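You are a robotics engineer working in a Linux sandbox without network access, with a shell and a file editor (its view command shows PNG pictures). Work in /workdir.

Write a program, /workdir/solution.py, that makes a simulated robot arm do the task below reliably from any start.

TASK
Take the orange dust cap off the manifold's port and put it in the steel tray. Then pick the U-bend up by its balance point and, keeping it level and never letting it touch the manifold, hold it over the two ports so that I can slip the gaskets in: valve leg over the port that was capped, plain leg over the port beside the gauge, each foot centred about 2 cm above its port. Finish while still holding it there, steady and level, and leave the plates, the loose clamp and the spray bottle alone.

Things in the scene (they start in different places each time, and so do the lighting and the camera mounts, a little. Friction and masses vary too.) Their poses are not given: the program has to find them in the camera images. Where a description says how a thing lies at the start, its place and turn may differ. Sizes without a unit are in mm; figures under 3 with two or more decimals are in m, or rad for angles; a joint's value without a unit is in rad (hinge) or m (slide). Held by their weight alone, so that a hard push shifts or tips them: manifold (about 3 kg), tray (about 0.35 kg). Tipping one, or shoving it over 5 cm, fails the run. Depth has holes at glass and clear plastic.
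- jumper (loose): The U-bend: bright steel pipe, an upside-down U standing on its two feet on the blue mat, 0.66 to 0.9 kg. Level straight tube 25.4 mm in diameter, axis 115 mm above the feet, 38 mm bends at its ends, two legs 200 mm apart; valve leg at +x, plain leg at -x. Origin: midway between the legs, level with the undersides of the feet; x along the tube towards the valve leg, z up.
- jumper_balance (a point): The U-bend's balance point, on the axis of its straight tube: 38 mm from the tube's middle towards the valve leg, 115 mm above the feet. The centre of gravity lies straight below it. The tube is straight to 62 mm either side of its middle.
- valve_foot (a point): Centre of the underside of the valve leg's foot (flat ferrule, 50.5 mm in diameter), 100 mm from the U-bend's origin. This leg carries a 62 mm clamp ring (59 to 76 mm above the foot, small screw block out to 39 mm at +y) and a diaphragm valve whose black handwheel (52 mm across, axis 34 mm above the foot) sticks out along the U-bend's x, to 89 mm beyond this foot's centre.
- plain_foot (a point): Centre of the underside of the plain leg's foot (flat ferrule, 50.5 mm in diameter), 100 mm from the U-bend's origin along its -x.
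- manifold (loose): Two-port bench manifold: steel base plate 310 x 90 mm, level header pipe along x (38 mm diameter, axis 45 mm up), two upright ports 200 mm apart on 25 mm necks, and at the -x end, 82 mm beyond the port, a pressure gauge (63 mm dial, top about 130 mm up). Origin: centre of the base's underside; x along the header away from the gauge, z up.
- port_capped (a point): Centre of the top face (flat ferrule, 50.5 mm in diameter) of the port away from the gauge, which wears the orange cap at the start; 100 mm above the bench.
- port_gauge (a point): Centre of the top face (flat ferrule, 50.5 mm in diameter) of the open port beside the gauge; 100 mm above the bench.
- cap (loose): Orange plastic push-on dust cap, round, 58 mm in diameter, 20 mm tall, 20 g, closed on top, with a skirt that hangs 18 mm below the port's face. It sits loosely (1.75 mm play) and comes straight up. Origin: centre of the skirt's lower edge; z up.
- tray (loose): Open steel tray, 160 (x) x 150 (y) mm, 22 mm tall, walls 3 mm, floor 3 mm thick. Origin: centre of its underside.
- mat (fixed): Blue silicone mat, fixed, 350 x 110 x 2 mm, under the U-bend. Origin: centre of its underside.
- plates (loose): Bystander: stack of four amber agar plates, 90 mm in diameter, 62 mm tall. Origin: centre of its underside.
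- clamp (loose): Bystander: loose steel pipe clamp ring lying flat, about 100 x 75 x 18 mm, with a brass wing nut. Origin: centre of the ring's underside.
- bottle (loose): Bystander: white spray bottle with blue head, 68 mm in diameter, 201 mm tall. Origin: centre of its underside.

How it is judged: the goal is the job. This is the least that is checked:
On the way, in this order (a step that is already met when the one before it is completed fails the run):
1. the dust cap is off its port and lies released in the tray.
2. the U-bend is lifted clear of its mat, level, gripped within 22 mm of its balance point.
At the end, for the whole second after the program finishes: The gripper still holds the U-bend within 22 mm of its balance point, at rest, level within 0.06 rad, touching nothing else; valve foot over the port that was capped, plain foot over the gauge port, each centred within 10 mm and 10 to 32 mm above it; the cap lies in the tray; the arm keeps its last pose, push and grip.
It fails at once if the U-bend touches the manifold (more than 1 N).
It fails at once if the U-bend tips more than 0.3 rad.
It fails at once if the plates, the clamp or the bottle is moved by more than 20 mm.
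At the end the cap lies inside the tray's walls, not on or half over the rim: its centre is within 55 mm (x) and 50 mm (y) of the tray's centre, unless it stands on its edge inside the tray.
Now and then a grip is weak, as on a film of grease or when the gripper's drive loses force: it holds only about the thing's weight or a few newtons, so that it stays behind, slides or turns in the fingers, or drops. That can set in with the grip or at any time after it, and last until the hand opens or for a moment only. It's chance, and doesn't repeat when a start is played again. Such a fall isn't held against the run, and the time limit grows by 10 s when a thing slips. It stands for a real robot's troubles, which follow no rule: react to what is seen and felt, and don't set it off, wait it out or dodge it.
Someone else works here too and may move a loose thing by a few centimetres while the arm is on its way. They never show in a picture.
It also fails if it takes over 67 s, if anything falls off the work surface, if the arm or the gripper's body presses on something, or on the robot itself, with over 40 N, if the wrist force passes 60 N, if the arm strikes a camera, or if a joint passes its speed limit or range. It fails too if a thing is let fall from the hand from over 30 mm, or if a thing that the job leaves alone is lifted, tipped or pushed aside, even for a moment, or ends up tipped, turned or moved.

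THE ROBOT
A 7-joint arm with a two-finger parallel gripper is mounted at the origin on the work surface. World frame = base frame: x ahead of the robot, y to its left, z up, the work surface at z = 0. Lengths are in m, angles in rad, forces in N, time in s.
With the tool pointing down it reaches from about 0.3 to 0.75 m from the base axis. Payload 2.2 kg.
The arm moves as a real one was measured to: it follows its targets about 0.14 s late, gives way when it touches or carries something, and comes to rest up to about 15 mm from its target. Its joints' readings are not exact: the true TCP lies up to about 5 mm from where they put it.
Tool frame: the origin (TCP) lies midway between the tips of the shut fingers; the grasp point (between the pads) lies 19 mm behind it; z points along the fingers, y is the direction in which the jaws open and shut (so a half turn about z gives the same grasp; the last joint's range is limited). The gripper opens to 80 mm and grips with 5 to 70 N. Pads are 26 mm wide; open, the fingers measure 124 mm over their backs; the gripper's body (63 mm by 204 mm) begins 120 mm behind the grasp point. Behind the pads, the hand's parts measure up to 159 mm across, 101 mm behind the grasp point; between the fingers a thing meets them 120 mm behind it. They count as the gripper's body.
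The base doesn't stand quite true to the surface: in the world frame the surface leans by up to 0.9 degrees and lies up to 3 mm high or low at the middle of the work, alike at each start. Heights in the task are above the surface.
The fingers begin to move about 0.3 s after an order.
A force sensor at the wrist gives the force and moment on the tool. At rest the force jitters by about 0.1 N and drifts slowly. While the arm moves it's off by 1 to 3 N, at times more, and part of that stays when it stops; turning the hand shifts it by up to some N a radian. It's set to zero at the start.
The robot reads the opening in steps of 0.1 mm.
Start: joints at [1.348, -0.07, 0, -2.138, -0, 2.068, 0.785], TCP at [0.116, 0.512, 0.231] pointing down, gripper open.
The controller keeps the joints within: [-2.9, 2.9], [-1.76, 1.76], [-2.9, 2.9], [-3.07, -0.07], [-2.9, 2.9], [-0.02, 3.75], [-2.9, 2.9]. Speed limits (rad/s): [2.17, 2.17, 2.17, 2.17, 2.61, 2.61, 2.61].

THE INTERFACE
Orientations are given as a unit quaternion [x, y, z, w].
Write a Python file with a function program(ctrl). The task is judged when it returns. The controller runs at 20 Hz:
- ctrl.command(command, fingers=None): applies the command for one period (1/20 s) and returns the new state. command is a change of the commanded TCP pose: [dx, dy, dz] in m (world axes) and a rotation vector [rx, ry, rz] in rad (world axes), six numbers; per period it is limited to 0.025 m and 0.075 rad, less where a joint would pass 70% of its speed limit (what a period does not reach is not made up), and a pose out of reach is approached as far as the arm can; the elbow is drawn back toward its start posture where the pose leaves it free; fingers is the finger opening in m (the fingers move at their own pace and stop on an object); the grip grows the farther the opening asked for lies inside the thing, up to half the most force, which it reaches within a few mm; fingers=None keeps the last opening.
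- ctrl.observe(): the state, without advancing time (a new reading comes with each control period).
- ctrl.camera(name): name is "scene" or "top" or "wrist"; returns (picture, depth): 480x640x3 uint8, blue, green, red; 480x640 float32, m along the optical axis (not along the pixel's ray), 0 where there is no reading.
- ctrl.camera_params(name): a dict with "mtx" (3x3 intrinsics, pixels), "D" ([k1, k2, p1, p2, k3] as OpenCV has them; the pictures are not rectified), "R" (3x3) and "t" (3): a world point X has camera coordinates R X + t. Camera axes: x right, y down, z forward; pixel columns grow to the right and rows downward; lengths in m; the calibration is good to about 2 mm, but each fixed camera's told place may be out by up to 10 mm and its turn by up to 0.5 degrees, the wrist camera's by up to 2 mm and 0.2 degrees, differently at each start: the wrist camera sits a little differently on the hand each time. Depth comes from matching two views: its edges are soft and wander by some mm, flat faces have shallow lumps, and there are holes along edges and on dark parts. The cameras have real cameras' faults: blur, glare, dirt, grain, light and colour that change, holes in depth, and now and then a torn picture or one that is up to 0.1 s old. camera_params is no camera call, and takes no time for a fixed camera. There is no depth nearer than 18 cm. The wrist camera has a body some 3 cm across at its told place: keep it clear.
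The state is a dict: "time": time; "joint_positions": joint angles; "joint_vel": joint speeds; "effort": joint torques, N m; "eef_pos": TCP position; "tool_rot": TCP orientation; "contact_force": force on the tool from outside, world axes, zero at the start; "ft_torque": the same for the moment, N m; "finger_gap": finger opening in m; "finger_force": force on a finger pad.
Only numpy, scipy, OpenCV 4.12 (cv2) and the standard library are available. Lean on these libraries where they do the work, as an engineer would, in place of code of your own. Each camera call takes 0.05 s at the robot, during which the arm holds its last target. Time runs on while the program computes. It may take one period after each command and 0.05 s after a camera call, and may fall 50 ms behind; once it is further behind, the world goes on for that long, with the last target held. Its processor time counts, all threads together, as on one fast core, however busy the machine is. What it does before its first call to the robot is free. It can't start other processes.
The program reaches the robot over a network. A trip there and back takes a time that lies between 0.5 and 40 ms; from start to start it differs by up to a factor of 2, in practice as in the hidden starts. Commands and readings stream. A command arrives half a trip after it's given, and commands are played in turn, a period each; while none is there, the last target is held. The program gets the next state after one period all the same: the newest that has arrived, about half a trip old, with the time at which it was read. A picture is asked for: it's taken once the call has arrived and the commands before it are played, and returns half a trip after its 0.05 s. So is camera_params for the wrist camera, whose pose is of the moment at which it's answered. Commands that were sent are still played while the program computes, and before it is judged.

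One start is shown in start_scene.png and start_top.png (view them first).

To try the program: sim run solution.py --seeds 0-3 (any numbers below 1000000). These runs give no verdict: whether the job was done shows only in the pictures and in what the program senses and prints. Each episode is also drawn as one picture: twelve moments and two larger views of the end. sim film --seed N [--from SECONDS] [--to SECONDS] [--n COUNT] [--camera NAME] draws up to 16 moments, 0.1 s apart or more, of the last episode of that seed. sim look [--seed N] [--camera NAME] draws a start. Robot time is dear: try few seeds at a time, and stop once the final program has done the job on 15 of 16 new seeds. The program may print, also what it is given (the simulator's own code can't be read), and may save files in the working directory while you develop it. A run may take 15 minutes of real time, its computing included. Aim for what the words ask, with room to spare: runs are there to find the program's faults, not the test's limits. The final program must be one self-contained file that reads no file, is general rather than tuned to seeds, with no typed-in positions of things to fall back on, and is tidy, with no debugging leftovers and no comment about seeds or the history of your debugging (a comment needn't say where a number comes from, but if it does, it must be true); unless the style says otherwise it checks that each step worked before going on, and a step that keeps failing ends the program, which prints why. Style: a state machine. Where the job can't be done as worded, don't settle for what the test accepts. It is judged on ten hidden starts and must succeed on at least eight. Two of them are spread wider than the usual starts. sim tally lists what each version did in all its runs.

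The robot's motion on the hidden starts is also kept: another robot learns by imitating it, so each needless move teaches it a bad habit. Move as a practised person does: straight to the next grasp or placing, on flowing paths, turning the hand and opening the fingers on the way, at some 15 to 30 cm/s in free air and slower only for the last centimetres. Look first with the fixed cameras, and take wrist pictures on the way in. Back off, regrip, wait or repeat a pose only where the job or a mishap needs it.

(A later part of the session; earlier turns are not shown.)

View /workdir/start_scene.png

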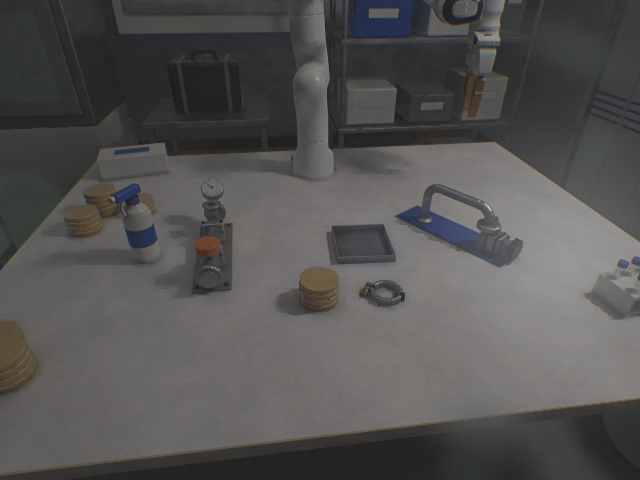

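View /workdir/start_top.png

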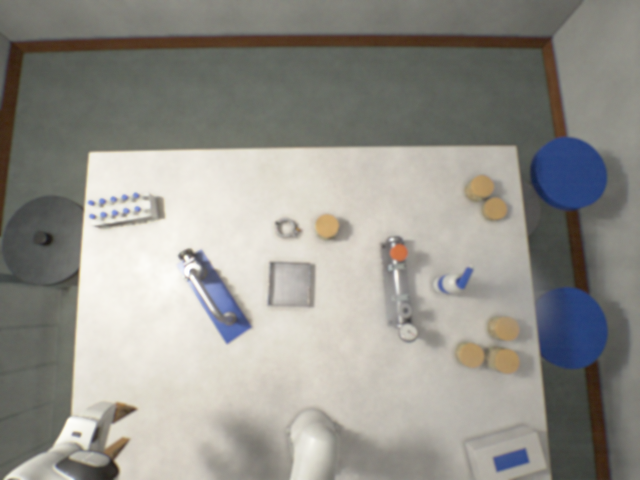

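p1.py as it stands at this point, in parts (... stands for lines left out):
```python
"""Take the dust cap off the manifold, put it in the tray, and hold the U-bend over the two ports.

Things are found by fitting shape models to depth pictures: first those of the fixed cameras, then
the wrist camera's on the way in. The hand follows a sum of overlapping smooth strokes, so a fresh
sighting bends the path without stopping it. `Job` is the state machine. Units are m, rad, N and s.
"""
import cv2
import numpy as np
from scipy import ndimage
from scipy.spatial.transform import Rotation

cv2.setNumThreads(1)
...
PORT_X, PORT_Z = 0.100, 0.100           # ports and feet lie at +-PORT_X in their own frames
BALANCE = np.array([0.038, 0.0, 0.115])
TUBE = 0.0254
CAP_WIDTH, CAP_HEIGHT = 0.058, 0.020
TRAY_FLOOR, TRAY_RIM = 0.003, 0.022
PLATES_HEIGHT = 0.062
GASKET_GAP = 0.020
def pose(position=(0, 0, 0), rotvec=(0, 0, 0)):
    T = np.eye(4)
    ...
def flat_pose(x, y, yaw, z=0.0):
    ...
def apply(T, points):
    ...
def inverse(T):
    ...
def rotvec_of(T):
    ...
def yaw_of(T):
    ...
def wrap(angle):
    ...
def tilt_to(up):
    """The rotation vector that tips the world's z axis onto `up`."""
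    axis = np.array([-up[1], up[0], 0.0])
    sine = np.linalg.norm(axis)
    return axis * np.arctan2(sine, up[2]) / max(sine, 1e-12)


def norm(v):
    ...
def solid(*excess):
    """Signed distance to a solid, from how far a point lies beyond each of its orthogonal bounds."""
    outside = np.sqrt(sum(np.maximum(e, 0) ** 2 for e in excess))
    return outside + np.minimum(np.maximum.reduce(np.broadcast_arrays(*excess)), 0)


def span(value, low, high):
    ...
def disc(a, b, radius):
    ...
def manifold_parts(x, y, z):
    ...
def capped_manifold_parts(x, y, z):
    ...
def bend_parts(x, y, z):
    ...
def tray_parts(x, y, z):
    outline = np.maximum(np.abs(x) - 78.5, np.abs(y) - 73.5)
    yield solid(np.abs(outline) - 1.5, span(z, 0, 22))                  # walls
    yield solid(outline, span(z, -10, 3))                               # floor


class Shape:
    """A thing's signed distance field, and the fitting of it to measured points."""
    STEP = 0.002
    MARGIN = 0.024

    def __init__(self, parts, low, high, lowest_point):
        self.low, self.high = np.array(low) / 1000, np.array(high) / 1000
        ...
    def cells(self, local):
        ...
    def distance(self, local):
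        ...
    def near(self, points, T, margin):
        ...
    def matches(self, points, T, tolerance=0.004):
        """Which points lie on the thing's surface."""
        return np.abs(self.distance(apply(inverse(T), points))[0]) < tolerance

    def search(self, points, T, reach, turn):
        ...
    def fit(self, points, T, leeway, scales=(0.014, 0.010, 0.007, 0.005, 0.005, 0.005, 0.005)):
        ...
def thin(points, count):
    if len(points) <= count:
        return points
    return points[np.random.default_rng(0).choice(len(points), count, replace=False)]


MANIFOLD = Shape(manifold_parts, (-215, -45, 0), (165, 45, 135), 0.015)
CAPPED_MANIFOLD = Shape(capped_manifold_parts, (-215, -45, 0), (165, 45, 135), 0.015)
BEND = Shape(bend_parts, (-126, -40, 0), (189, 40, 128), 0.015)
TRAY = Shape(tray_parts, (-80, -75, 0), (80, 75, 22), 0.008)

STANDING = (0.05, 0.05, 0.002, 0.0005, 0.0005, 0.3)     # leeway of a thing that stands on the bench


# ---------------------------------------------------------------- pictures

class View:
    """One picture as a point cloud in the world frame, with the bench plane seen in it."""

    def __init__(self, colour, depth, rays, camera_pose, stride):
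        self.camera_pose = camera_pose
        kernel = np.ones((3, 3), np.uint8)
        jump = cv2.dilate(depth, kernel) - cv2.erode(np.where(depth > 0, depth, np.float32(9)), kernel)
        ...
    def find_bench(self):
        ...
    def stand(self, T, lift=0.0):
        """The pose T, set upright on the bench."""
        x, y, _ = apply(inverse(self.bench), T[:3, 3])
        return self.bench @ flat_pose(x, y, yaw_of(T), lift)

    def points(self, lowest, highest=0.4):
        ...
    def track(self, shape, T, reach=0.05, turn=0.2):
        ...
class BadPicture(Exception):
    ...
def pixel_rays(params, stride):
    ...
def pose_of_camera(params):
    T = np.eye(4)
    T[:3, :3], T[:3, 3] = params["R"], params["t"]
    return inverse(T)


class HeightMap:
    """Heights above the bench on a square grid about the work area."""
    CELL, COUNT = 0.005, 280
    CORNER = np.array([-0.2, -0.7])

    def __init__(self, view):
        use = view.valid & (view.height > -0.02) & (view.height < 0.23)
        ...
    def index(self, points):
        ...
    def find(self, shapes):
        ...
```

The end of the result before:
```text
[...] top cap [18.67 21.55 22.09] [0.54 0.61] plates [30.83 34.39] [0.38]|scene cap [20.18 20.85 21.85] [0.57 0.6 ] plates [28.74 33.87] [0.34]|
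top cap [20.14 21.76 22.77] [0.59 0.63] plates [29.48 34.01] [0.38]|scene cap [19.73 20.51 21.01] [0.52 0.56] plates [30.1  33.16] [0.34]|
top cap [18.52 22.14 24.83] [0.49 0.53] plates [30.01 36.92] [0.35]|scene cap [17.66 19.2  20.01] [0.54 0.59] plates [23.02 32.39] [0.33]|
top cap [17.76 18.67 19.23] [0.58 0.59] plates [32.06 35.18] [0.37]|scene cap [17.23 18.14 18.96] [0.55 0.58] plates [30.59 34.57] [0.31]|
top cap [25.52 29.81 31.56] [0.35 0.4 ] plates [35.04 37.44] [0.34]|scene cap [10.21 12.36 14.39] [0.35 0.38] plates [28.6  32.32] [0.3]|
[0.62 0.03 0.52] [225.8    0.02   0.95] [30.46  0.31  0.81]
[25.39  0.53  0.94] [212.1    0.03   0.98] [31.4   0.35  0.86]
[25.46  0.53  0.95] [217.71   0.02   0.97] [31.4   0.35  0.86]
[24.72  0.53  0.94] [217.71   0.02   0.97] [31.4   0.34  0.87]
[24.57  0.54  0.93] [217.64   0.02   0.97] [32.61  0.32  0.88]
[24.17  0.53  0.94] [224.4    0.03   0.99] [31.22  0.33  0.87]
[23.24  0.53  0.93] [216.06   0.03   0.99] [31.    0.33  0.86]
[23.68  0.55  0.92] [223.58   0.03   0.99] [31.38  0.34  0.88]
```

```bash
cd /workdir; cat > solution.py <<'E'
"""Take the dust cap off the manifold, put it in the tray, and hold the U-bend over the two ports.

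Things are found by fitting shape models to depth pictures: first those of the fixed cameras, then
the wrist camera's on the way in. The hand follows a sum of overlapping smooth strokes, so a fresh
sighting bends the path without stopping it. `Job` is the state machine. Units are m, rad, N and s.
"""
from collections import Counter, deque

import cv2
import numpy as np
from scipy.spatial.transform import Rotation

cv2.setNumThreads(1)

# The things
PORT_X, PORT_Z = 0.100, 0.100           # ports and feet lie at +-PORT_X in their own frames
BALANCE = np.array([0.038, 0.0, 0.115])
TUBE_WIDTH = 0.0254
CAP_WIDTH, CAP_HEIGHT = 0.058, 0.020
CAP_SEAT = np.array([PORT_X, 0.0, PORT_Z + 0.002])      # top of the cap, in the manifold's frame
TRAY_FLOOR = 0.003
MAT_HEIGHT = 0.002
PLATES_HEIGHT = 0.062
GASKET_GAP = 0.021

# The arm
PERIOD = 0.05
LAG = 0.14
PAD_DEPTH = 0.019                       # the grasp point lies this far behind the TCP
SPEED, RISE_SPEED, SLOW_SPEED, TURN_SPEED = 0.28, 0.18, 0.10, 0.9
RAMP = 0.6                              # time taken to reach full speed
OPEN_FOR_CAP, OPEN_FOR_BEND = 0.080, 0.064
CAP_GRIP_DEPTH = 0.018                  # fingertips below the cap's top

# What must pass over obstacles: boxes (x from, x to, half width, underside) about the TCP
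HAND = [(-0.015, 0.015, 0.050, 0.0), (-0.02, 0.02, 0.062, 0.05), (-0.04, 0.04, 0.080, 0.120),
        (-0.035, 0.035, 0.102, 0.139), (0.04, 0.09, 0.04, 0.165)]
HAND_WITH_CAP = HAND + [(-0.03, 0.03, 0.03, -0.003)]
HAND_WITH_BEND = HAND + [(-0.165, 0.165, 0.04, PAD_DEPTH - BALANCE[2])]
SIDE_CLEARANCE, TOP_CLEARANCE = 0.02, 0.025


class Mishap(Exception):
    """A step went wrong; `state` is where the job picks up again."""

    def __init__(self, reason, state):
        super().__init__(reason)
        self.state = state


class Failure(Exception):
    """The job cannot go on."""


class BadPicture(Exception):
    """The bench cannot be made out in the picture."""


# ---------------------------------------------------------------- geometry

def pose(position=(0, 0, 0), rotvec=(0, 0, 0)):
    T = np.eye(4)
    T[:3, :3] = cv2.Rodrigues(np.array(rotvec, float))[0]
    T[:3, 3] = position
    return T


def flat_pose(x, y, yaw, z=0.0):
    return pose((x, y, z), (0, 0, yaw))


def apply(T, points):
    return np.asarray(points) @ T[:3, :3].T + T[:3, 3]


def inverse(T):
    return np.linalg.inv(T)


def rotvec_of(T):
    return Rotation.from_matrix(T[:3, :3]).as_rotvec()


def yaw_of(T):
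    return np.arctan2(T[1, 0], T[0, 0])


def wrap(angle):
    return (angle + np.pi) % (2 * np.pi) - np.pi


def norm(v):
    return float(np.linalg.norm(v))


def tilt_to(up):
    """The rotation vector that tips the world's z axis onto `up`."""
    axis = np.array([-up[1], up[0], 0.0])
    return axis * np.arctan2(norm(axis), up[2]) / max(norm(axis), 1e-12)


def tool_pose(hand):
    """The tool frame of a hand vector (x, y, z, tilt about x, tilt about y, yaw)."""
    return pose(hand[:3], (hand[3], hand[4], 0)) @ flat_pose(0, 0, hand[5]) @ pose(rotvec=(np.pi, 0, 0))


def hand_vector(T):
    """The inverse of tool_pose, with the yaw counted from the middle of the last joint's range."""
    tilt = tilt_to(-T[:3, 2])
    middle = neutral_yaw(T[:2, 3])
    return np.r_[T[:3, 3], tilt[:2], middle + wrap(yaw_of(pose(rotvec=-tilt) @ T) - middle)]


def neutral_yaw(position):
    return np.arctan2(position[1], position[0]) + np.pi / 4


def thin(points, count):
    if len(points) <= count:
        return points
    return points[np.random.default_rng(0).choice(len(points), count, replace=False)]


# ---------------------------------------------------------------- shape models (in mm)

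def solid(*excess):
    """Signed distance to a solid, from how far a point lies beyond each of its orthogonal bounds."""
    outside = np.sqrt(sum(np.maximum(e, 0) ** 2 for e in excess))
    return outside + np.minimum(np.maximum.reduce(np.broadcast_arrays(*excess)), 0)


def span(value, low, high):
    return np.abs(value - (low + high) / 2) - (high - low) / 2


def disc(a, b, radius):
    return np.hypot(a, b) - radius


def manifold_parts(x, y, z):
    ax = np.abs(x)
    yield solid(ax - 155, np.abs(y) - 45, span(z, -10, 6))              # base plate
    yield solid(disc(y, z - 45, 19), ax - 160)                          # header
    yield solid(disc(y, z - 45, 27), span(ax, 149, 157)) - 4            # end clamps
    yield solid(disc(y, z - 45, 24), span(x, 150, 163))                 # end blank
    yield solid(span(ax, 46, 64), np.abs(y) - 28, span(z, 0, 67))       # pipe blocks
    yield solid(disc(ax - 100, y, 12.7), span(z, 45, 99))               # necks
    yield solid(disc(ax - 100, y, 25.25), span(z, 95, 100))             # ferrules
    yield solid(disc(x + 182, y, 8), span(z, 40, 95))                   # gauge stem
    c, s = np.cos(0.58), np.sin(0.58)
    u, w = c * (x + 173) - s * (z - 116), s * (x + 173) + c * (z - 116)
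    yield solid(disc(u, y, 31.5), span(w, -26, 0))                      # dial


def capped_manifold_parts(x, y, z):
    yield from manifold_parts(x, y, z)
    yield solid(disc(x - 100, y, 29), span(z, 82, 102))


def bend_parts(x, y, z):
    ax = np.abs(x)
    centre_line = solid(ax - 62, z - 77) - 38
    yield solid(disc(centre_line, y, 12.7), -z)                         # tube, bends and legs
    yield solid(disc(ax - 100, y, 25.25), span(z, 0, 5))                # feet
    yield solid(disc(x - 100, y, 28), span(z, 62, 73)) - 3              # clamp ring
    yield solid(span(x, 87, 106), span(y, 28, 39), span(z, 60, 78))     # screw block
    yield solid(span(x, 82, 149), np.abs(y) - 22, span(z, 12, 56))      # valve body
    yield solid(disc(y, z - 34, 17), span(x, 145, 175))                 # bonnet
    yield solid(disc(y, z - 34, 26), span(x, 171, 188))                 # handwheel


def tray_parts(x, y, z):
    outline = np.maximum(np.abs(x) - 78.5, np.abs(y) - 73.5)
    yield solid(np.abs(outline) - 1.5, span(z, 0, 22))                  # walls
    yield solid(outline, span(z, -10, 3))                               # floor


class Shape:
    """A thing's signed distance field, and the fitting of it to measured points."""
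    STEP = 0.002
    MARGIN = 0.024

    def __init__(self, parts, low, high, lowest_point):
        self.low, self.high = np.array(low) / 1000, np.array(high) / 1000
        self.lowest_point = lowest_point        # points nearer to the bench than this are ignored
        self.corner = self.low - self.MARGIN
        axes = [np.arange(a, b + self.MARGIN, self.STEP) for a, b in zip(self.corner, self.high)]
        grid = np.meshgrid(*[(1000 * a).astype(np.float32) for a in axes], indexing="ij", sparse=True)
        field = np.minimum.reduce(list(parts(*grid))) / 1000
        self.size = np.array(field.shape)
        self.field = field.ravel()
        self.slope = np.stack(np.gradient(field, self.STEP), -1).reshape(-1, 3)
        self.top = np.where(field < 0.001, axes[2], 0).max(2).astype(np.float32)
        roof = cv2.dilate(self.top, np.ones((4, 4), np.uint8))[::4, ::4]
        i, j = np.nonzero(roof > 0.01)
        self.roof = np.c_[axes[0][4 * i], axes[1][4 * j], roof[i, j]]       # its top, as an obstacle

    def cells(self, local):
        index = np.clip(np.rint((local - self.corner) / self.STEP), 0, self.size - 1).astype(np.int32)
        return index, (index[..., 0] * self.size[1] + index[..., 1]) * self.size[2] + index[..., 2]

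    def distance(self, local):
        index, flat = self.cells(local)
        slope = self.slope[flat]
        rest = np.clip(local - self.corner - index * self.STEP, -self.STEP, self.STEP)
        return self.field[flat] + (slope * rest).sum(1), slope

    def covers(self, points, T, margin):
        """Which points lie in the thing's bounding box, grown by the margin."""
        local = apply(inverse(T), points)
        return ((local > self.low - margin) & (local < self.high + margin)).all(1)

    def matches(self, points, T, tolerance=0.004):
        """Which points lie on the thing's surface."""
        return np.abs(self.distance(apply(inverse(T), points))[0]) < tolerance

    def search(self, points, T, reach, turn):
        """The best of a grid of poses shifted and turned about T in its own x-y plane."""
        local = apply(inverse(T), thin(points, 160))
        steps = np.arange(-reach, reach + 1e-6, 0.01)
        shifts = np.stack(np.meshgrid(steps, steps, [0.0]), -1).reshape(-1, 3)
        best, best_score = T, -1.0
        for yaw in np.arange(-turn, turn + 1e-6, 0.1):
            turned = flat_pose(0, 0, yaw)
            moved = local @ turned[:3, :3] - shifts[:, None]
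            scores = np.maximum(1 - (self.field[self.cells(moved)[1]] / 0.012) ** 2, 0).sum(1)
            if scores.max() > best_score:
                best, best_score = T @ turned @ pose(shifts[scores.argmax()]), scores.max()
        return best

    def fit(self, points, T, leeway, pivot=(0, 0, 0)):
        """Robust Gauss-Newton fit. `leeway` is the prior spread of the shifts and turns about the pivot."""
        prior = np.diag((0.006 / np.asarray(leeway)) ** 2)
        frame = T @ pose(pivot)
        start = inverse(frame)
        for scale in (0.014, 0.010, 0.007, 0.005, 0.004, 0.004, 0.004, 0.004):
            local = apply(inverse(frame), points)
            residual, slope = self.distance(local + pivot)
            weight = np.maximum(1 - (residual / scale) ** 2, 0) ** 2
            J = np.hstack([slope, np.cross(local, slope)])
            drift = start @ frame
            pull = prior @ np.r_[drift[:3, 3], rotvec_of(drift)]
            step = np.linalg.solve(J.T @ (J * weight[:, None]) + prior, J.T @ (weight * residual) - pull)
            frame = frame @ pose(step[:3], step[3:])
        return frame @ inverse(pose(pivot))


MANIFOLD = Shape(manifold_parts, (-215, -45, 0), (165, 45, 135), 0.015)
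CAPPED_MANIFOLD = Shape(capped_manifold_parts, (-215, -45, 0), (165, 45, 135), 0.015)
BEND = Shape(bend_parts, (-126, -40, 0), (189, 40, 128), 0.015)
TRAY = Shape(tray_parts, (-80, -75, 0), (80, 75, 22), 0.008)

# Leeways for Shape.fit
STANDING = (0.05, 0.05, 0.002, 0.0005, 0.0005, 0.3)
IN_FINGERS = (0.02, 0.001, 0.02, 0.1, 0.1, 0.003)


# ---------------------------------------------------------------- pictures

class View:
    """One picture as a point cloud in the world frame, with the bench plane seen in it."""

    def __init__(self, colour, depth, rays, camera_pose):
        stride = depth.shape[0] // rays.shape[0]
        kernel = np.ones((3, 3), np.uint8)
        jump = cv2.dilate(depth, kernel) - cv2.erode(np.where(depth > 0, depth, np.float32(9)), kernel)
        depth, jump = depth[::stride, ::stride], jump[::stride, ::stride]
        self.colour, self.rays, self.camera_pose = colour[::stride, ::stride], rays, camera_pose
        self.valid = depth > 0
        self.smooth = self.valid & (jump < 0.025 * depth)       # soft depth edges are left out
        self.cloud = apply(camera_pose.astype(np.float32), rays * depth[..., None])
        self.bench = self.find_bench()
        self.height = (self.cloud - np.float32(self.bench[:3, 3])) @ np.float32(self.bench[:3, 2])

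    def find_bench(self):
        points = self.cloud[::4, ::4][self.smooth[::4, ::4]].astype(float)
        points = points[(np.abs(points[:, 2]) < 0.04) & (np.hypot(points[:, 0] - 0.5, points[:, 1]) < 0.75)]
        if len(points) < 200:
            raise BadPicture
        A = np.c_[points[:, :2], np.ones(len(points))]
        plane = np.array([0, 0, np.median(points[:, 2])])
        for band in (0.012, 0.006, 0.003, 0.002):
            on = np.abs(points[:, 2] - A @ plane) < band
            plane = np.linalg.lstsq(A[on], points[on, 2], rcond=None)[0]
        if on.mean() < 0.3 or norm(plane[:2]) > 0.06:
            raise BadPicture
        return pose((0, 0, plane[2]), tilt_to((-plane[0], -plane[1], 1)))

    def stand(self, T, lift=0.0):
        """The pose T, set upright on the bench."""
        x, y, _ = apply(inverse(self.bench), T[:3, 3])
        return self.bench @ flat_pose(x, y, yaw_of(T), lift)

    def points(self, lowest, highest):
        return self.cloud[self.smooth & (self.height > lowest) & (self.height < highest)].astype(float)

    def track(self, shape, T, least, reach=0.05, turn=0.2):
        """The pose of a standing thing last seen at T, if at least `least` points bear it out."""
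        T = self.stand(T)
        around = self.points(shape.lowest_point, shape.high[2] + 0.005)
        around = around[shape.covers(around, T, reach + 0.015)]
        if len(around) < least:
            return None
        points = thin(around, 900)
        stayed = shape.fit(points, T, STANDING)
        moved = shape.fit(points, shape.search(points, T, reach, turn), STANDING)
        if shape.matches(points, moved).sum() > 1.1 * shape.matches(points, stayed).sum():
            stayed = moved
        matched = shape.matches(points, stayed)
        inside = shape.covers(points, stayed, 0.004)
        if matched.mean() * len(around) < least or matched.sum() < 0.5 * inside.sum():
            return None
        return stayed

    def find_cap(self, near):
        """The centre of the top of the cap-sized orange thing nearest to a point, or None."""
        white = np.median(self.colour[::4, ::4][np.abs(self.height[::4, ::4]) < 0.004], 0)
        hsv = cv2.cvtColor(np.float32(self.colour / np.maximum(white, 1)), cv2.COLOR_BGR2HSV)
        orange = (hsv[..., 0] < 33) & (hsv[..., 1] > 0.3) & self.smooth & (self.height > 0.008) & (self.height < 0.14)
        count, labels, stats, _ = cv2.connectedComponentsWithStats(
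            cv2.morphologyEx(np.uint8(orange), cv2.MORPH_CLOSE, np.ones((3, 3), np.uint8)))
        caps = []
        for label in np.flatnonzero(stats[1:count, cv2.CC_STAT_AREA] > 60) + 1:
            points = self.cloud[orange & (labels == label)]
            top = np.percentile(points[:, 2], 80)
            points = points[points[:, 2] > top - 0.012]
            centre, radius = cv2.minEnclosingCircle(1000 * points[:, :2])
            if abs(radius / 1000 - CAP_WIDTH / 2) < 0.007:
                caps.append(np.r_[np.array(centre) / 1000, top])
        return min(caps, key=lambda cap: norm(cap[:2] - near[:2]), default=None)


class Cameras:
    def __init__(self, arm):
        self.arm = arm
        params = {name: arm.ctrl.camera_params(name) for name in ("top", "scene", "wrist")}
        self.rays = {name: self.pixel_rays(p, 2 if name == "wrist" else 1) for name, p in params.items()}
        self.poses = {name: inverse(pose(p["t"], cv2.Rodrigues(p["R"])[0].ravel())) for name, p in params.items()}
        self.mount = inverse(arm.tool) @ self.poses.pop("wrist")

    @staticmethod
    def pixel_rays(params, stride):
        v, u = np.mgrid[:480:stride, :640:stride].astype(np.float32)
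        xy = cv2.undistortPoints(np.dstack([u, v]).reshape(-1, 1, 2), params["mtx"], params["D"])
        return np.dstack([xy.reshape(*u.shape, 2), np.ones_like(u)])

    def view(self, name):
        """A fresh View, or None if the picture is of no use."""
        self.arm.step(lead=0.03)        # the arm gets no commands while the picture is taken
        colour, depth = self.arm.ctrl.camera(name)
        self.arm.read()
        if name == "wrist":
            camera_pose = tool_pose(self.arm.hand_at(self.arm.time - PERIOD)) @ self.mount
        else:
            camera_pose = self.poses[name]
        try:
            return View(colour, depth, self.rays[name], camera_pose)
        except BadPicture:
            return None


class HeightMap:
    """Heights above the bench on a square grid about the work area."""
    CELL, COUNT = 0.005, 280
    CORNER = np.array([-0.2, -0.7])

    def __init__(self, view):
        self.view = view
        self.places = np.moveaxis(np.mgrid[:self.COUNT, :self.COUNT], 0, -1) * self.CELL + self.CORNER
        use = view.valid & (view.height > -0.02) & (view.height < 0.215)
        self.grid = np.zeros((self.COUNT, self.COUNT), np.float32)
        np.maximum.at(self.grid, self.index(view.cloud[use]), view.height[use])
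        radius = np.linalg.norm(self.places, axis=2)
        self.grid[(radius < 0.18) | (radius > 0.95)] = 0

    def index(self, points):
        ij = np.clip(np.rint((points[..., :2] - self.CORNER) / self.CELL), 0, self.COUNT - 1).astype(int)
        return ij[..., 0], ij[..., 1]

    def find(self, shapes):
        """Each shape's match (up to 1) and pose, by correlating its heights with the map at every turn."""
        zoom = Shape.STEP / self.CELL
        middle = (self.COUNT - 1) / 2
        outlines = [cv2.GaussianBlur(cv2.resize(s.top, None, fx=zoom, fy=zoom, interpolation=cv2.INTER_AREA),
                                     (0, 0), 1.0) for s in shapes]
        grid = cv2.GaussianBlur(self.grid, (0, 0), 0.7)
        # A faint chequer keeps the correlation well defined on blank parts of the map.
        chequer = np.float32(0.001 * (np.indices(grid.shape).sum(0) % 2))
        found = [(-1.0, None)] * len(shapes)
        for yaw in np.arange(0, np.pi, np.pi / 20):
            turned = cv2.warpAffine(grid, cv2.getRotationMatrix2D((middle, middle), -np.degrees(yaw), 1), grid.shape)
            frame = flat_pose(*(self.CORNER + middle * self.CELL), yaw)
            for k, (shape, outline) in enumerate(zip(shapes, outlines)):
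                clipped = np.minimum(turned, float(shape.high[2])) + chequer
                for flip in (0, 1):
                    template = cv2.flip(outline, -1) if flip else outline
                    _, score, _, (j, i) = cv2.minMaxLoc(cv2.matchTemplate(clipped, template, cv2.TM_CCOEFF_NORMED))
                    if score > found[k][0]:
                        centre = (np.array([i, j]) + (np.array(template.shape) - 1) / 2 - middle) * self.CELL
                        offset = -(shape.low + shape.high)[:2] / 2
                        found[k] = score, frame @ flat_pose(*centre, flip * np.pi) @ flat_pose(*offset, 0)
        return found

    def obstacles(self):
        """Points on top of whatever stands on the bench. Wide holes in the depth are taken as plates."""
        view = self.view
        grid = cv2.medianBlur(self.grid, 3)
        holes = cv2.morphologyEx(np.uint8(~view.valid), cv2.MORPH_OPEN, np.ones((9, 9), np.uint8)) > 0
        rays, eye = view.rays[holes] @ view.camera_pose[:3, :3].T, view.camera_pose[:3, 3]
        np.maximum.at(grid, self.index(eye + rays * (PLATES_HEIGHT - eye[2]) / rays[:, 2:]), PLATES_HEIGHT)
        grid = cv2.dilate(grid, np.ones((2, 2), np.uint8))[::2, ::2]
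        return np.c_[self.places[::2, ::2][grid > 0.01], grid[grid > 0.01]]


# ---------------------------------------------------------------- motion

def stroke_time(distance, speed):
    cruise = abs(distance) / speed
    return max(cruise + RAMP if cruise > RAMP else 2 * np.sqrt(cruise * RAMP), 0.3)


def progress(elapsed, duration):
    """The share done of a stroke whose speed rises and falls on cosine ramps."""
    ramp = min(RAMP, duration / 2)

    def run_up(t):
        t = np.maximum(t, 0)
        return np.where(t < ramp, (t - ramp / np.pi * np.sin(np.pi * t / ramp)) / 2, t - ramp / 2)

    return (run_up(elapsed) - run_up(elapsed - (duration - ramp))) / (duration - ramp)


def move_time(change, speed=SPEED):
    return max(stroke_time(norm(change[:3]), speed), stroke_time(norm(change[3:]), TURN_SPEED))


def upward(distance):
    return np.array([0, 0, distance, 0, 0, 0])


class Arm:
    """Follows the sum of the strokes it is given, and trims away the arm's droop and friction."""
    TRIM_GAIN = 0.14
    TRIM_LIMIT = np.array([0.03, 0.03, 0.03, 0.1, 0.1, 0.1])

    def __init__(self, ctrl):
        self.ctrl = ctrl
        self.history = deque(maxlen=12)
        self.read()
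        self.origin = self.hand.copy()
        self.sent = self.hand.copy()
        self.trim = np.zeros(6)
        self.trimming = True
        self.strokes = []
        self.opening = OPEN_FOR_CAP

    def read(self, state=None):
        state = state or self.ctrl.observe()
        self.time, self.gap, self.squeeze = state["time"], state["finger_gap"], state["finger_force"]
        self.tool = pose(state["eef_pos"], Rotation.from_quat(state["tool_rot"]).as_rotvec())
        self.hand = hand_vector(self.tool)
        if not self.history or self.time > self.history[-1][0]:
            self.history.append((self.time, self.hand, np.array(state["contact_force"])))

    def hand_at(self, time):
        times, hands, _ = zip(*self.history)
        return np.array([np.interp(time, times, values) for values in np.transpose(hands)])

    @property
    def velocity(self):
        return (self.hand - self.hand_at(self.time - 0.15)) / 0.15

    @property
    def force(self):
        return np.mean([force for _, _, force in list(self.history)[-3:]], 0)

    def reference(self, time):
        return self.origin + sum(change * progress(time - start, duration) for start, duration, change in self.strokes)

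    @property
    def goal(self):
        return self.origin + sum(change for _, _, change in self.strokes)

    @property
    def time_left(self):
        return max((start + duration for start, duration, _ in self.strokes), default=0.0) - self.time

    def add(self, change, duration, delay=0.0):
        self.strokes.append((self.time + delay, duration, np.array(change, float)))

    def brake(self, duration=0.2):
        """Drop all strokes and come to rest."""
        here = self.reference(self.time)
        coast = (self.reference(self.time + 0.01) - here) / 0.01 * duration / 2
        self.origin = here - coast
        self.strokes = [(self.time - duration, 2 * duration, 2 * coast)]    # the second half of a stroke

    def step(self, lead=0.0):
        """One control period."""
        self.read()
        for start, duration, change in self.strokes:
            if start + duration < self.time - 1:
                self.origin = self.origin + change
        self.strokes = [s for s in self.strokes if s[0] + s[1] >= self.time - 1]
        if self.trimming:
            expected = self.reference(self.time - LAG)
            error = expected - self.hand
            # An error along the path may be no more than a slightly different lag.
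            sweep = (self.reference(self.time - LAG + 0.04) - expected)[:3]
            error[:3] -= sweep * np.clip(error[:3] @ sweep / max(sweep @ sweep, 1e-12), -1, 1)
            self.trim = np.clip(self.trim + self.TRIM_GAIN * error, -self.TRIM_LIMIT, self.TRIM_LIMIT)
        change = self.reference(self.time + PERIOD + lead) + self.trim - self.sent
        change /= max(1, norm(change[:3]) / 0.022, norm(change[3:]) / 0.07)
        turn = rotvec_of(tool_pose(self.sent + change) @ inverse(tool_pose(self.sent)))
        self.sent = self.sent + change
        self.read(self.ctrl.command(np.r_[change[:3], turn], self.opening))

    def wait(self, condition, timeout):
        """Keep stepping until the condition holds; returns whether it did."""
        deadline = self.time + timeout
        while not condition():
            if self.time > deadline:
                return False
            self.step()
        return True

    def finish(self):
        self.wait(lambda: self.time_left < -LAG, 10.0)

    def is_at_goal(self, distance, angle):
        error = self.goal - self.hand
        return norm(error[:3]) < distance and norm(error[3:]) < angle


def lowest_heights(hands, hull, obstacles, side=SIDE_CLEARANCE):
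    """For each hand vector, the TCP height at which the hull would touch an obstacle or the bench."""
    hands = np.atleast_2d(hands)
    obstacles = obstacles[((obstacles[:, :2] > hands[:, :2].min(0) - 0.22)
                           & (obstacles[:, :2] < hands[:, :2].max(0) + 0.22)).all(1)]
    dx, dy = obstacles[:, 0] - hands[:, :1], obstacles[:, 1] - hands[:, 1:2]
    c, s = np.cos(hands[:, 5:]), np.sin(hands[:, 5:])
    x, y = c * dx + s * dy, np.abs(c * dy - s * dx)
    return np.max([np.where((x > x0 - side) & (x < x1 + side) & (y < half + side), obstacles[:, 2], 0)
                   .max(1, initial=0) - underside for x0, x1, half, underside in hull], 0)


def plan_arc(start, goal, hull, obstacles):
    """Strokes (change, duration, delay) that rise, cross and sink to the goal, overlapping where there is room."""
    across = (goal - start) * [1, 1, 0, 1, 1, 1]
    crossing = move_time(across)
    times = np.linspace(0, crossing, 25)
    shares = progress(times, crossing)
    floor = lowest_heights(start + shares[:, None] * across, hull, obstacles) + TOP_CLEARANCE
    travelled = shares * norm(across[:2])
    floor[-1] = min(floor[-1], goal[2])
    summit = max(floor.max(), start[2], goal[2])
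    rise, fall = summit - start[2], summit - goal[2]
    rising, falling = stroke_time(rise, RISE_SPEED), stroke_time(fall, RISE_SPEED)

    def clears(heights, slack):
        return ((heights > floor - slack) | (travelled < 0.002)).all()

    delay = next((t for t in np.arange(0, rising, 0.05)
                  if clears(start[2] + rise * progress(t + times, rising), 0.010)), rising)
    # Sink as gently as the obstacles allow, and end just after the crossing so as to arrive from above.
    options = [(crossing + 0.3 - d, d) for d in np.arange(min(crossing, 2.0), falling, -0.1)]
    options += [(t, falling) for t in np.arange(max(crossing + 0.3 - falling, 0), crossing, 0.05)]
    sink, falling = next(((t, d) for t, d in options if clears(summit - fall * progress(times - t, d), 0.003)),
                         (crossing, falling))
    return [(upward(rise), rising, 0.0), (across, crossing, delay), (upward(-fall), falling, delay + sink)]


# ---------------------------------------------------------------- the job

class Job:
    """Each state is a method that returns the next state, or raises Mishap to name the one that recovers."""
    MOST_TRIES = 4

    def __init__(self, ctrl):
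        self.arm = Arm(ctrl)
        self.cameras = Cameras(self.arm)
        self.places = {}            # shape -> pose, in the frame of the arm's readings
        self.levels = {}            # shape -> heights of its underside in the latest sightings
        self.clutter = None
        self.loose_cap = None       # top of the cap, once it is neither on its port nor in the hand
        self.scene_to_arm = None    # carries the manifold's pose in the scene camera over to the arm's frame
        self.held = None            # the U-bend's pose in the tool frame
        self.held_at_first = None
        self.empty_force = None

    def run(self):
        state, tries = self.survey, Counter()
        while state:
            try:
                state = state()
            except Mishap as mishap:
                print(f"{self.arm.time:.1f} s, {state.__name__}: {mishap}")
                tries[state] += 1
                if tries[state] >= self.MOST_TRIES:
                    raise Failure(f"{state.__name__} keeps failing: {mishap}")
                self.arm.brake()
                self.arm.trimming = True
                state = mishap.state

    # ---- seeing

    def obstacles(self, without=None):
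        return np.vstack([self.clutter] + [apply(flat_pose(*T[:2, 3], yaw_of(T)), shape.roof)
                                           for shape, T in self.places.items() if shape is not without])

    def sight(self, view, thing, least, shape=None):
        """Update a standing thing's pose from a wrist picture; returns whether it was seen."""
        seen = view and view.track(shape or thing, self.places[thing], least)
        if seen is None:
            return False
        # A stale picture shows things shifted along the hand's motion, so such a shift proves nothing.
        sweep = 0.1 * self.arm.velocity[:2]
        if norm(sweep) > 0.005:
            shift = seen[:2, 3] - self.places[thing][:2, 3]
            seen[:2, 3] -= sweep * np.clip(shift @ sweep / (sweep @ sweep), 0, 1)
        self.levels[thing].append(seen[2, 3])
        seen[2, 3] = np.median(self.levels[thing])
        self.places[thing] = seen
        return True

    def sight_held_bend(self, view):
        """Update the U-bend's pose in the fingers from a wrist picture; returns whether it was seen."""
        if not view:
            return False
        points = apply(self.cameras.mount @ inverse(view.camera_pose), thin(view.points(0.015, 0.5), 6000))
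        points = thin(points[BEND.covers(points, self.held, 0.02)], 1200)
        if len(points) < 200:
            return False
        seen = BEND.fit(points, self.held, IN_FINGERS, BALANCE)
        if BEND.matches(points, seen).sum() < 200:
            return False
        self.held = seen
        return True

    def sight_manifold_from_scene(self):
        """Update the manifold's pose from the scene camera, which sees it beneath the U-bend."""
        view = self.cameras.view("scene")
        if not view:
            return False
        seen = view.track(MANIFOLD, inverse(self.scene_to_arm) @ self.places[MANIFOLD], 400)
        if seen is None:
            return False
        self.places[MANIFOLD] = self.scene_to_arm @ seen
        return True

    # ---- moving

    def free_yaw(self, position, preferred):
        """The yaw nearest to the preferred one at which the hand's wide parts have room."""
        middle = neutral_yaw(position)
        yaws = middle + wrap(preferred - middle) + np.arange(-1.6, 1.61, 0.1)
        yaws = yaws[np.abs(yaws - middle) < 2.5]
        hands = np.c_[np.tile(np.r_[position, 0, 0], (len(yaws), 1)), yaws]
        obstacles = self.obstacles()
        obstacles = obstacles[np.linalg.norm(obstacles[:, :2] - position[:2], axis=1) > CAP_WIDTH / 2 + 0.01]
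        crowding = sum(np.maximum(lowest_heights(hands, HAND, obstacles, side) + 0.012 - position[2], 0)
                       for side in (0.0, 0.015, 0.03))
        return yaws[np.argmin(np.abs(wrap(yaws - preferred)) + 100 * crowding)]

    def approach(self, aim, look, hull, retry, watch=None, without=None, cushioned=False):
        """Arc to above aim(), steering by look(), and go on down to it once a late look agrees.

        Returns as the hand arrives. A touch on the way down is a mishap, unless the move is
        `cushioned` and the touch comes near its end.
        """
        arm = self.arm
        obstacles = self.obstacles(without)
        goal = aim()
        touch_height = lowest_heights(goal, hull, obstacles)[0]
        hover = upward(max(touch_height + TOP_CLEARANCE - goal[2], 0.03))
        arc = plan_arc(arm.goal, goal + hover, hull, obstacles)
        for stroke in arc:
            arm.add(*stroke)
        above_at = arm.time + arc[1][1] + arc[1][2]
        next_look, seen_at = max(above_at - 1.3, arm.time + 0.3), -np.inf
        free_force = None           # the force before the last descent, once that has begun
        while free_force is None or arm.time_left > 0:
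            arm.step()
            if watch:
                watch()
            if arm.time >= next_look and (free_force is None or arm.hand[2] > goal[2] + 0.02):
                seen = look()
                next_look = arm.time + (0.3 if arm.time < above_at - 0.5 else 0.15)
                if seen:
                    seen_at, change = arm.time, aim() - goal
                    goal = goal + change
                    sideways = norm(change[:2]) + 0.1 * abs(change[5])
                    if free_force is not None and sideways > 0.008:
                        arm.brake()
                        return self.approach(aim, look, hull, retry, watch, without, cushioned)
                    duration = max(move_time(change), above_at - arm.time)
                    arm.add(change, duration)
                    if sideways > 0.005:
                        above_at = arm.time + duration
            if free_force is None:
                if arm.time > above_at - 0.15 and seen_at > above_at - 0.45:
                    arm.add(-hover, max(stroke_time(hover[2], SLOW_SPEED) - 0.2, arm.time_left + 0.3))
                    free_force = arm.force
                elif arm.time > above_at + 1.0:
                    raise Mishap("the thing is not where it was", retry)
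            elif arm.force[2] - free_force[2] > 6 or norm(arm.force - free_force) > 12:
                if not cushioned or arm.hand[2] > goal[2] + 0.012:
                    raise Mishap("touched something on the way down", retry)
                arm.brake()
                arm.add(upward(arm.hand[2] - arm.goal[2]), 0.3)
                return

    def grip(self, width, opening, retry):
        """Close on a thing of known width."""
        arm = self.arm
        arm.wait(lambda: arm.is_at_goal(0.004, 0.03), 0.8)
        arm.opening = opening
        arm.wait(lambda: arm.gap < width + 0.008, 1.5)
        arm.trimming = False
        gripped = arm.wait(lambda: arm.squeeze > 15, 0.6) or arm.squeeze > 0.1
        arm.trimming = True
        if not gripped or abs(arm.gap - width) > 0.006:
            raise Mishap(f"the fingers closed to {1000 * arm.gap:.0f} mm", retry)

    def let_go(self, opening):
        arm = self.arm
        arm.opening, before = opening, arm.gap
        if not arm.wait(lambda: arm.gap > min(before + 0.008, opening - 0.002), 2.0):
            raise Failure("the fingers do not open")

    def back_up(self, height):
        arm = self.arm
        rise = max(height - arm.goal[2], 0)
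        arm.add(upward(rise), stroke_time(rise, RISE_SPEED))
        arm.finish()

    # ---- states: finding things

    def survey(self):
        shapes = (CAPPED_MANIFOLD, BEND, TRAY)
        for name in ("top", "top", "scene"):
            view = self.cameras.view(name)
            if not view:
                continue
            heights = HeightMap(view)
            scores, poses = zip(*heights.find(shapes))
            if all(np.greater(scores, (0.7, 0.7, 0.5))):
                break
        else:
            raise Mishap("the manifold, the U-bend and the tray are not all to be seen", self.survey)
        clutter = heights.obstacles()
        clutter = clutter[np.linalg.norm(clutter[:, :2] - self.arm.hand[:2], axis=1) > 0.1]
        for thing, T in zip((MANIFOLD, BEND, TRAY), poses):
            self.places[thing], self.levels[thing] = T, deque(maxlen=5)
            clutter = clutter[~thing.covers(clutter, T, 0.015)]
        self.clutter = clutter
        self.arm.read()
        return self.reach_cap

    def find_cap(self):
        """After a mishap with the cap: see whether it is on its port, in the tray or elsewhere."""
        self.let_go(OPEN_FOR_CAP)
        near = self.arm.hand[:3]
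        self.back_up(0.17)
        for name in ("wrist", "scene", "top") * 2:
            view = self.cameras.view(name)
            cap = view and view.find_cap(near)
            if cap is not None:
                break
        else:
            raise Mishap("the cap is nowhere to be seen", self.find_cap)
        self.sight(view if name == "wrist" else None, MANIFOLD, 800)
        self.sight(view if name == "wrist" else None, TRAY, 150)
        if (np.abs(apply(inverse(self.places[TRAY]), cap)) < (0.052, 0.047, 0.032)).all():
            return self.reach_bend
        self.loose_cap = cap
        return self.reach_cap

    def find_bend(self):
        """After a mishap with the U-bend: see where it stands."""
        self.let_go(OPEN_FOR_CAP)
        self.held = None
        if not self.sight(self.cameras.view("wrist"), BEND, 600):
            self.back_up(0.2)
            for name in ("wrist", "scene", "top") * 2:
                view = self.cameras.view(name)
                seen = view and view.track(BEND, self.places[BEND], 250, reach=0.1, turn=0.5)
                if seen is not None:
                    self.places[BEND] = seen
                    break
            else:
                raise Failure("the U-bend is not standing anywhere near where it was")
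        return self.reach_bend

    # ---- states: the cap

    def cap_top(self):
        return apply(self.places[MANIFOLD], CAP_SEAT) if self.loose_cap is None else self.loose_cap

    def reach_cap(self):
        yaw = self.free_yaw(self.cap_top() - (0, 0, CAP_GRIP_DEPTH), yaw_of(self.places[MANIFOLD]))

        def aim():
            x, y, top = self.cap_top()
            return np.array([x, y, top - CAP_GRIP_DEPTH + (0 if top > 0.04 else 0.002), 0, 0, yaw])

        def look():
            view = self.cameras.view("wrist")
            if self.loose_cap is None:
                return self.sight(view, MANIFOLD, 800, CAPPED_MANIFOLD)
            cap = view and view.find_cap(self.loose_cap)
            if cap is not None:
                self.loose_cap = cap
            return cap is not None

        self.approach(aim, look, HAND_WITH_CAP, self.find_cap)
        return self.grip_cap

    def grip_cap(self):
        self.arm.wait(lambda: self.arm.is_at_goal(0.004, 0.03), 0.8)
        self.arm.opening = CAP_WIDTH - 0.008
        # While the fingers close, tie the scene camera to the arm's frame for the final placing.
        for _ in range(3 if self.scene_to_arm is None else 0):
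            view = self.cameras.view("scene")
            seen = view and view.track(MANIFOLD, self.places[MANIFOLD], 400)
            if seen is not None:
                self.scene_to_arm = self.places[MANIFOLD] @ inverse(seen)
                break
        self.grip(CAP_WIDTH, self.arm.opening, self.find_cap)
        return self.carry_cap

    def carry_cap(self):
        arm = self.arm
        yaw = self.free_yaw(self.places[TRAY][:3, 3], (arm.hand[5] + self.bend_grasp()[5]) / 2)

        def aim():
            return np.r_[apply(self.places[TRAY], (0, 0, TRAY_FLOOR + CAP_HEIGHT - CAP_GRIP_DEPTH + 0.004)), 0, 0, yaw]

        def watch():
            if arm.gap < CAP_WIDTH - 0.006:
                raise Mishap("the cap slipped from the fingers", self.find_cap)

        self.approach(aim, lambda: self.sight(self.cameras.view("wrist"), TRAY, 150), HAND_WITH_CAP,
                      self.find_tray, watch, cushioned=True)
        return self.release_cap

    def find_tray(self):
        """After a mishap over the tray: rise with the cap and look again."""
        self.back_up(0.15)
        for name in ("wrist", "scene") * 2:
            view = self.cameras.view(name)
            seen = view and view.track(TRAY, self.places[TRAY], 150, reach=0.1, turn=0.5)
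            if seen is not None:
                self.places[TRAY] = seen
                return self.carry_cap
        raise Mishap("the tray is nowhere to be seen", self.find_tray)

    def release_cap(self):
        self.let_go(OPEN_FOR_CAP)
        return self.reach_bend

    def cap_is_in_tray(self, view):
        local = apply(inverse(self.places[TRAY]), view.points(0.014, 0.07))
        return (np.abs(local[:, :2]) < (0.062, 0.057)).all(1).sum() > 100

    # ---- states: the U-bend

    def bend_grasp(self):
        """The hand vector that grips the balance point, with the camera over the valve if the wrist can."""
        bend = self.places[BEND]
        grasps = [bend @ pose(BALANCE) @ tool_pose((0, 0, -PAD_DEPTH, 0, 0, turn)) for turn in (0, np.pi)]

        def twist(grasp):
            hands = hand_vector(grasp), hand_vector(self.places[MANIFOLD] @ inverse(bend) @ grasp)
            return max(abs(hand[5] - neutral_yaw(hand)) for hand in hands)

        return hand_vector(grasps[0] if twist(grasps[0]) < 2.6 else min(grasps, key=twist))

    def reach_bend(self):
        arm = self.arm
        cap_unchecked = norm(arm.hand[:2] - self.places[TRAY][:2, 3]) < 0.05

        def watch():
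            nonlocal cap_unchecked
            if arm.hand[2] > 0.06:
                arm.opening = OPEN_FOR_BEND if not cap_unchecked else arm.opening
                view = self.cameras.view("wrist") if cap_unchecked else None
                if view and not self.cap_is_in_tray(view):
                    raise Mishap("the cap is not in the tray", self.find_cap)
                cap_unchecked = cap_unchecked and not view

        self.approach(self.bend_grasp, lambda: self.sight(self.cameras.view("wrist"), BEND, 600), HAND,
                      self.find_bend, watch)
        return self.grip_bend

    def grip_bend(self):
        arm = self.arm
        arm.wait(lambda: arm.is_at_goal(0.002, 0.015), 0.6)
        self.empty_force = arm.force
        self.grip(TUBE_WIDTH, 0.0, self.find_bend)
        self.held = inverse(arm.tool) @ self.places[BEND]
        if not any(self.sight_held_bend(self.cameras.view("wrist")) for _ in range(3)):
            raise Mishap("the U-bend is not to be seen in the fingers", self.find_bend)
        if self.grip_offset() > 0.012:
            raise Mishap("the grip is off the balance point", self.find_bend)
        self.held_at_first = self.held
        return self.carry_bend

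    def grip_offset(self):
        return norm(apply(self.held, BALANCE) - (0, 0, -PAD_DEPTH))

    def hold_pose(self):
        return hand_vector(self.places[MANIFOLD] @ pose((0, 0, PORT_Z + GASKET_GAP)) @ inverse(self.held))

    def check_grip(self):
        if self.arm.gap < TUBE_WIDTH - 0.008:
            raise Mishap("the U-bend slipped from the fingers", self.find_bend)

    def carry_bend(self):
        arm = self.arm
        next_look = arm.time + 0.5

        def watch():
            nonlocal next_look
            self.check_grip()
            if arm.time > next_look:
                self.sight_held_bend(self.cameras.view("wrist"))
                next_look = arm.time + 0.6

        self.approach(self.hold_pose, self.sight_manifold_from_scene, HAND_WITH_BEND, self.carry_bend,
                      watch, without=BEND)
        return self.hold_bend

    def hold_bend(self):
        arm = self.arm
        for _ in range(4):
            arm.wait(lambda: arm.is_at_goal(0.0015, 0.008), 0.6)
            self.sight_held_bend(self.cameras.view("wrist"))
            self.sight_manifold_from_scene()
            self.check_grip()
            change = self.hold_pose() - arm.goal
            if norm(change[:3]) + 0.14 * norm(change[3:]) < 0.004:
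                break
            arm.add(change, move_time(change, SLOW_SPEED))
            arm.finish()
        arm.trimming = False
        arm.wait(lambda: norm(arm.velocity) < 0.003, 1.0)
        return None


def program(ctrl):
    try:
        Job(ctrl).run()
    except Failure as failure:
        print(f"Stopped: {failure}")
E
cat > devtail.py <<'E'

# ---- development logging
import pickle as _pk, os as _os, time as _tm
_program=program
class _Rec:
    def __init__(s,c): s.c=c; s.log=[]; s.pics=[]; s.ev=[]
    def command(s,a,f=None):
        r=s.c.command(a,f); j=_J[0] if _J else None
        s.log.append((r,np.array(a),f,j.arm.reference(r['time']-LAG) if j else None,j.arm.trim.copy() if j else None)); return r
    def observe(s): return s.c.observe()
    def camera_params(s,n): return s.c.camera_params(n)
    def camera(s,n):
        r=s.c.camera(n); s.pics.append([n,s.c.observe(),r,None]); return r
_J=[]
def _sh(T): return f'{T[0,3]*1e3:6.1f} {T[1,3]*1e3:6.1f} {T[2,3]*1e3:6.1f} r{np.round(rotvec_of(T),3)}'
_N={MANIFOLD:'M',BEND:'U',TRAY:'T'}
def program(ctrl):
    rec=_Rec(ctrl); ev=rec.ev
    oi=Job.__init__
    def init(self,c): oi(self,c); _J.append(self)
    Job.__init__=init
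    def wrapm(cls,name,fn):
        o=getattr(cls,name)
        def w(self,*a,**k):
            r=o(self,*a,**k); fn(self,r,*a); return r
        w.__name__=name; setattr(cls,name,w)
    def st(name):
        o=getattr(Job,name)
        def w(self): ev.append(f'{self.arm.time:5.2f} == {name}'); return o(self)
        w.__name__=name; setattr(Job,name,w)
    for n in [n for n in dir(Job) if n in ('survey',) or n.split('_')[0] in ('find','reach','grip','carry','release','hold','set','lift') and n.split('_')[-1] in ('cap','bend','tray','down')]: st(n)
    def vv(self,r,name):
        if r: rec.pics[-1][3]=r.camera_pose
    wrapm(Cameras,'view',vv)
    wrapm(Job,'sight',lambda j,r,v,t,*a: ev.append(f'{j.arm.time:5.2f} sight {_N[t]} {r} {_sh(j.places[t])} hand {np.round(j.arm.hand[:3]*1e3)} v {np.round(j.arm.velocity[:3]*1e3)}'))
    wrapm(Job,'sight_held_bend',lambda j,r,*a: ev.append(f'{j.arm.time:5.2f} held {r} {_sh(pose(rotvec=(np.pi,0,0))@j.held@pose(BALANCE))} gap {j.arm.gap*1e3:.1f} sq {j.arm.squeeze:.1f} F {np.round(j.arm.force,1)}'))
    wrapm(Job,'sight_manifold_from_scene',lambda j,r,*a: ev.append(f'{j.arm.time:5.2f} sceneM {r} {_sh(j.places[MANIFOLD])}'))
    try: _program(rec)
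    finally:
        j=_J[0]; tend=ctrl.observe()['time']; n0=len(rec.log)
        for _ in range(10): rec.command(np.zeros(6))
        for n in ('scene','top','wrist'):
            rec.camera(n); rec.pics[-1][3]=j.cameras.poses[n] if n!='wrist' else j.arm.tool@j.cameras.mount
        d=f'runs/r{len(_os.listdir("runs")):03d}'; _os.makedirs(d); print(d,'end',tend)
        _pk.dump(dict(log=rec.log,n0=n0,ev=ev,held=j.held,places={_N[k]:v for k,v in j.places.items()},s2a=j.scene_to_arm,mount=j.cameras.mount,params={n:ctrl.camera_params(n) for n in ('top','scene','wrist')}),open(d+'/log.pkl','wb'))
        open(d+'/ev.txt','w').write('\n'.join(ev)+'\n')
        for i,(n,s,(im,dp),P) in enumerate(rec.pics):
            _pk.dump((n,s,cv2.imencode('.jpg',im)[1],np.uint16(np.clip(dp,0,6)*1e4),P),open(f'{d}/p{i:03d}.pkl','wb'))
E
mkdir -p runs; cat > go.sh <<'E'
cat solution.py devtail.py > dev.py; sim run dev.py --seeds $1
E
sh go.sh 0-0; cat runs/r000/ev.txt
```

```text
seed 0: ran (21.85 s, 0.22 s of it while the program computed)
  peaks (forces smoothed over 0.04 s; joint_speed as a share of its limit): {'wrist_N': 9.05, 'joint_speed': 0.44}
  printed:
    runs/r000 end 19.8083
seed 0 drawn, picture: /workdir/pics/film_15_0.png
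1 run
 0.00 == survey
 0.28 == reach_cap
 3.33 sight M True  507.4 -342.1   -3.4 r[-0.007  0.009 -0.286] hand [ 472. -117.  223.] v [ 145. -239.  -39.]
 3.74 sight M True  508.2 -341.7   -2.6 r[-0.006  0.008 -0.288] hand [ 526. -216.  198.] v [ 136. -255.  -66.]
 4.15 sight M True  508.0 -341.8   -1.7 r[-0.007  0.007 -0.287] hand [ 577. -316.  165.] v [ 120. -236.  -85.]
 4.47 sight M True  508.8 -341.4   -2.6 r[-0.007  0.009 -0.303] hand [ 601. -365.  134.] v [  61. -112.  -94.]
 4.78 sight M True  509.4 -342.6   -1.7 r[-0.009  0.006 -0.289] hand [ 608. -367.  120.] v [ 15.  16. -31.]
 5.08 sight M True  508.7 -342.5    0.1 r[-0.008  0.007 -0.288] hand [ 613. -369.  102.] v [ 17. -12. -85.]
 5.38 == grip_cap
 6.54 == carry_cap
 7.66 sight T False  497.5  -22.5    0.0 r[0.    0.    3.142] hand [ 588. -293.  125.] v [-62. 255. -28.]
 8.07 sight T True  486.3  -27.0   -4.2 r[0.013 0.01  3.127] hand [ 547. -174.  105.] v [-118.  291.  -63.]
 8.48 sight T True  485.6  -27.3   -4.4 r[0.012 0.01  3.129] hand [504. -66.  76.] v [-104.  271.  -81.]
 8.74 sight T True  486.6  -26.6   -4.6 r[0.011 0.011 3.111] hand [482. -29.  57.] v [-72. 101. -72.]
 9.00 sight T True  485.4  -24.8   -4.6 r[0.011 0.011 3.111] hand [476. -26.  49.] v [ -7.   1. -20.]
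 9.27 sight T True  485.1  -24.9   -4.6 r[0.012 0.011 3.114] hand [479. -26.  34.] v [  9.   1. -80.]
 9.57 == release_cap
10.02 == reach_bend
11.09 sight U False  458.1  341.3    0.0 r[ 0.     0.    -0.628] hand [489.  45. 115.] v [-16. 240. 193.]
11.50 sight U True  438.7  334.0   -6.1 r[-0.014  0.002 -0.576] hand [482. 165. 159.] v [-15. 370. 105.]
11.91 sight U True  440.2  333.0   -6.0 r[-0.013  0.001 -0.573] hand [478. 278. 155.] v [ -5. 249. -52.]
12.22 sight U True  440.9  332.9   -6.0 r[-0.013  0.    -0.575] hand [474. 318. 141.] v [ -9.  77. -26.]
12.48 sight U True  440.9  332.6   -5.9 r[-0.013  0.    -0.576] hand [476. 316. 139.] v [ 11. -21. -11.]
12.74 sight U True  441.7  332.3   -6.0 r[-0.013 -0.002 -0.574] hand [478. 314. 118.] v [   6.   -2. -105.]
13.04 == grip_bend
13.95 held True   -3.2   -1.3   22.4 r[0.005 0.007 0.   ] gap 22.5 sq 35.0 F [ 0.3 -1.3 -0.2]
13.95 == carry_bend
14.62 held True   -2.9   -1.3   22.4 r[0.004 0.008 0.   ] gap 22.5 sq 35.0 F [ 0.1  0.1 -8.4]
15.38 held True   -3.1   -1.2   22.4 r[0.001 0.006 0.   ] gap 22.5 sq 35.0 F [ 0.1 -1.5 -5.9]
15.94 sceneM True  508.7 -341.6   -0.8 r[-0.008  0.007 -0.281]
16.10 held True   -3.1   -1.1   22.3 r[-0.001  0.003  0.   ] gap 22.5 sq 35.0 F [ 0.6 -1.4 -6.5]
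16.36 sceneM True  508.0 -341.7   -0.5 r[-0.009  0.007 -0.286]
16.77 sceneM True  508.4 -342.2    0.2 r[-0.008  0.008 -0.288]
16.94 held True   -3.1   -1.1   22.3 r[0.002 0.005 0.   ] gap 22.5 sq 35.0 F [ 1.  -2.4 -6.5]
17.05 sceneM True  508.1 -341.5   -0.6 r[-0.008  0.007 -0.289]
17.31 sceneM True  508.5 -342.0   -0.9 r[-0.009  0.007 -0.286]
17.57 sceneM True  508.8 -341.6   -0.8 r[-0.008  0.007 -0.282]
17.74 held True   -3.0   -1.1   22.4 r[0.003 0.005 0.   ] gap 22.5 sq 35.0 F [ 0.2 -0.7 -7.5]
17.89 == hold_bend
18.65 held True   -3.0   -1.0   22.3 r[0.    0.006 0.   ] gap 22.5 sq 35.0 F [ 0.4 -0.8 -6.7]
18.76 sceneM True  508.6 -341.4   -0.3 r[-0.008  0.007 -0.288]
```

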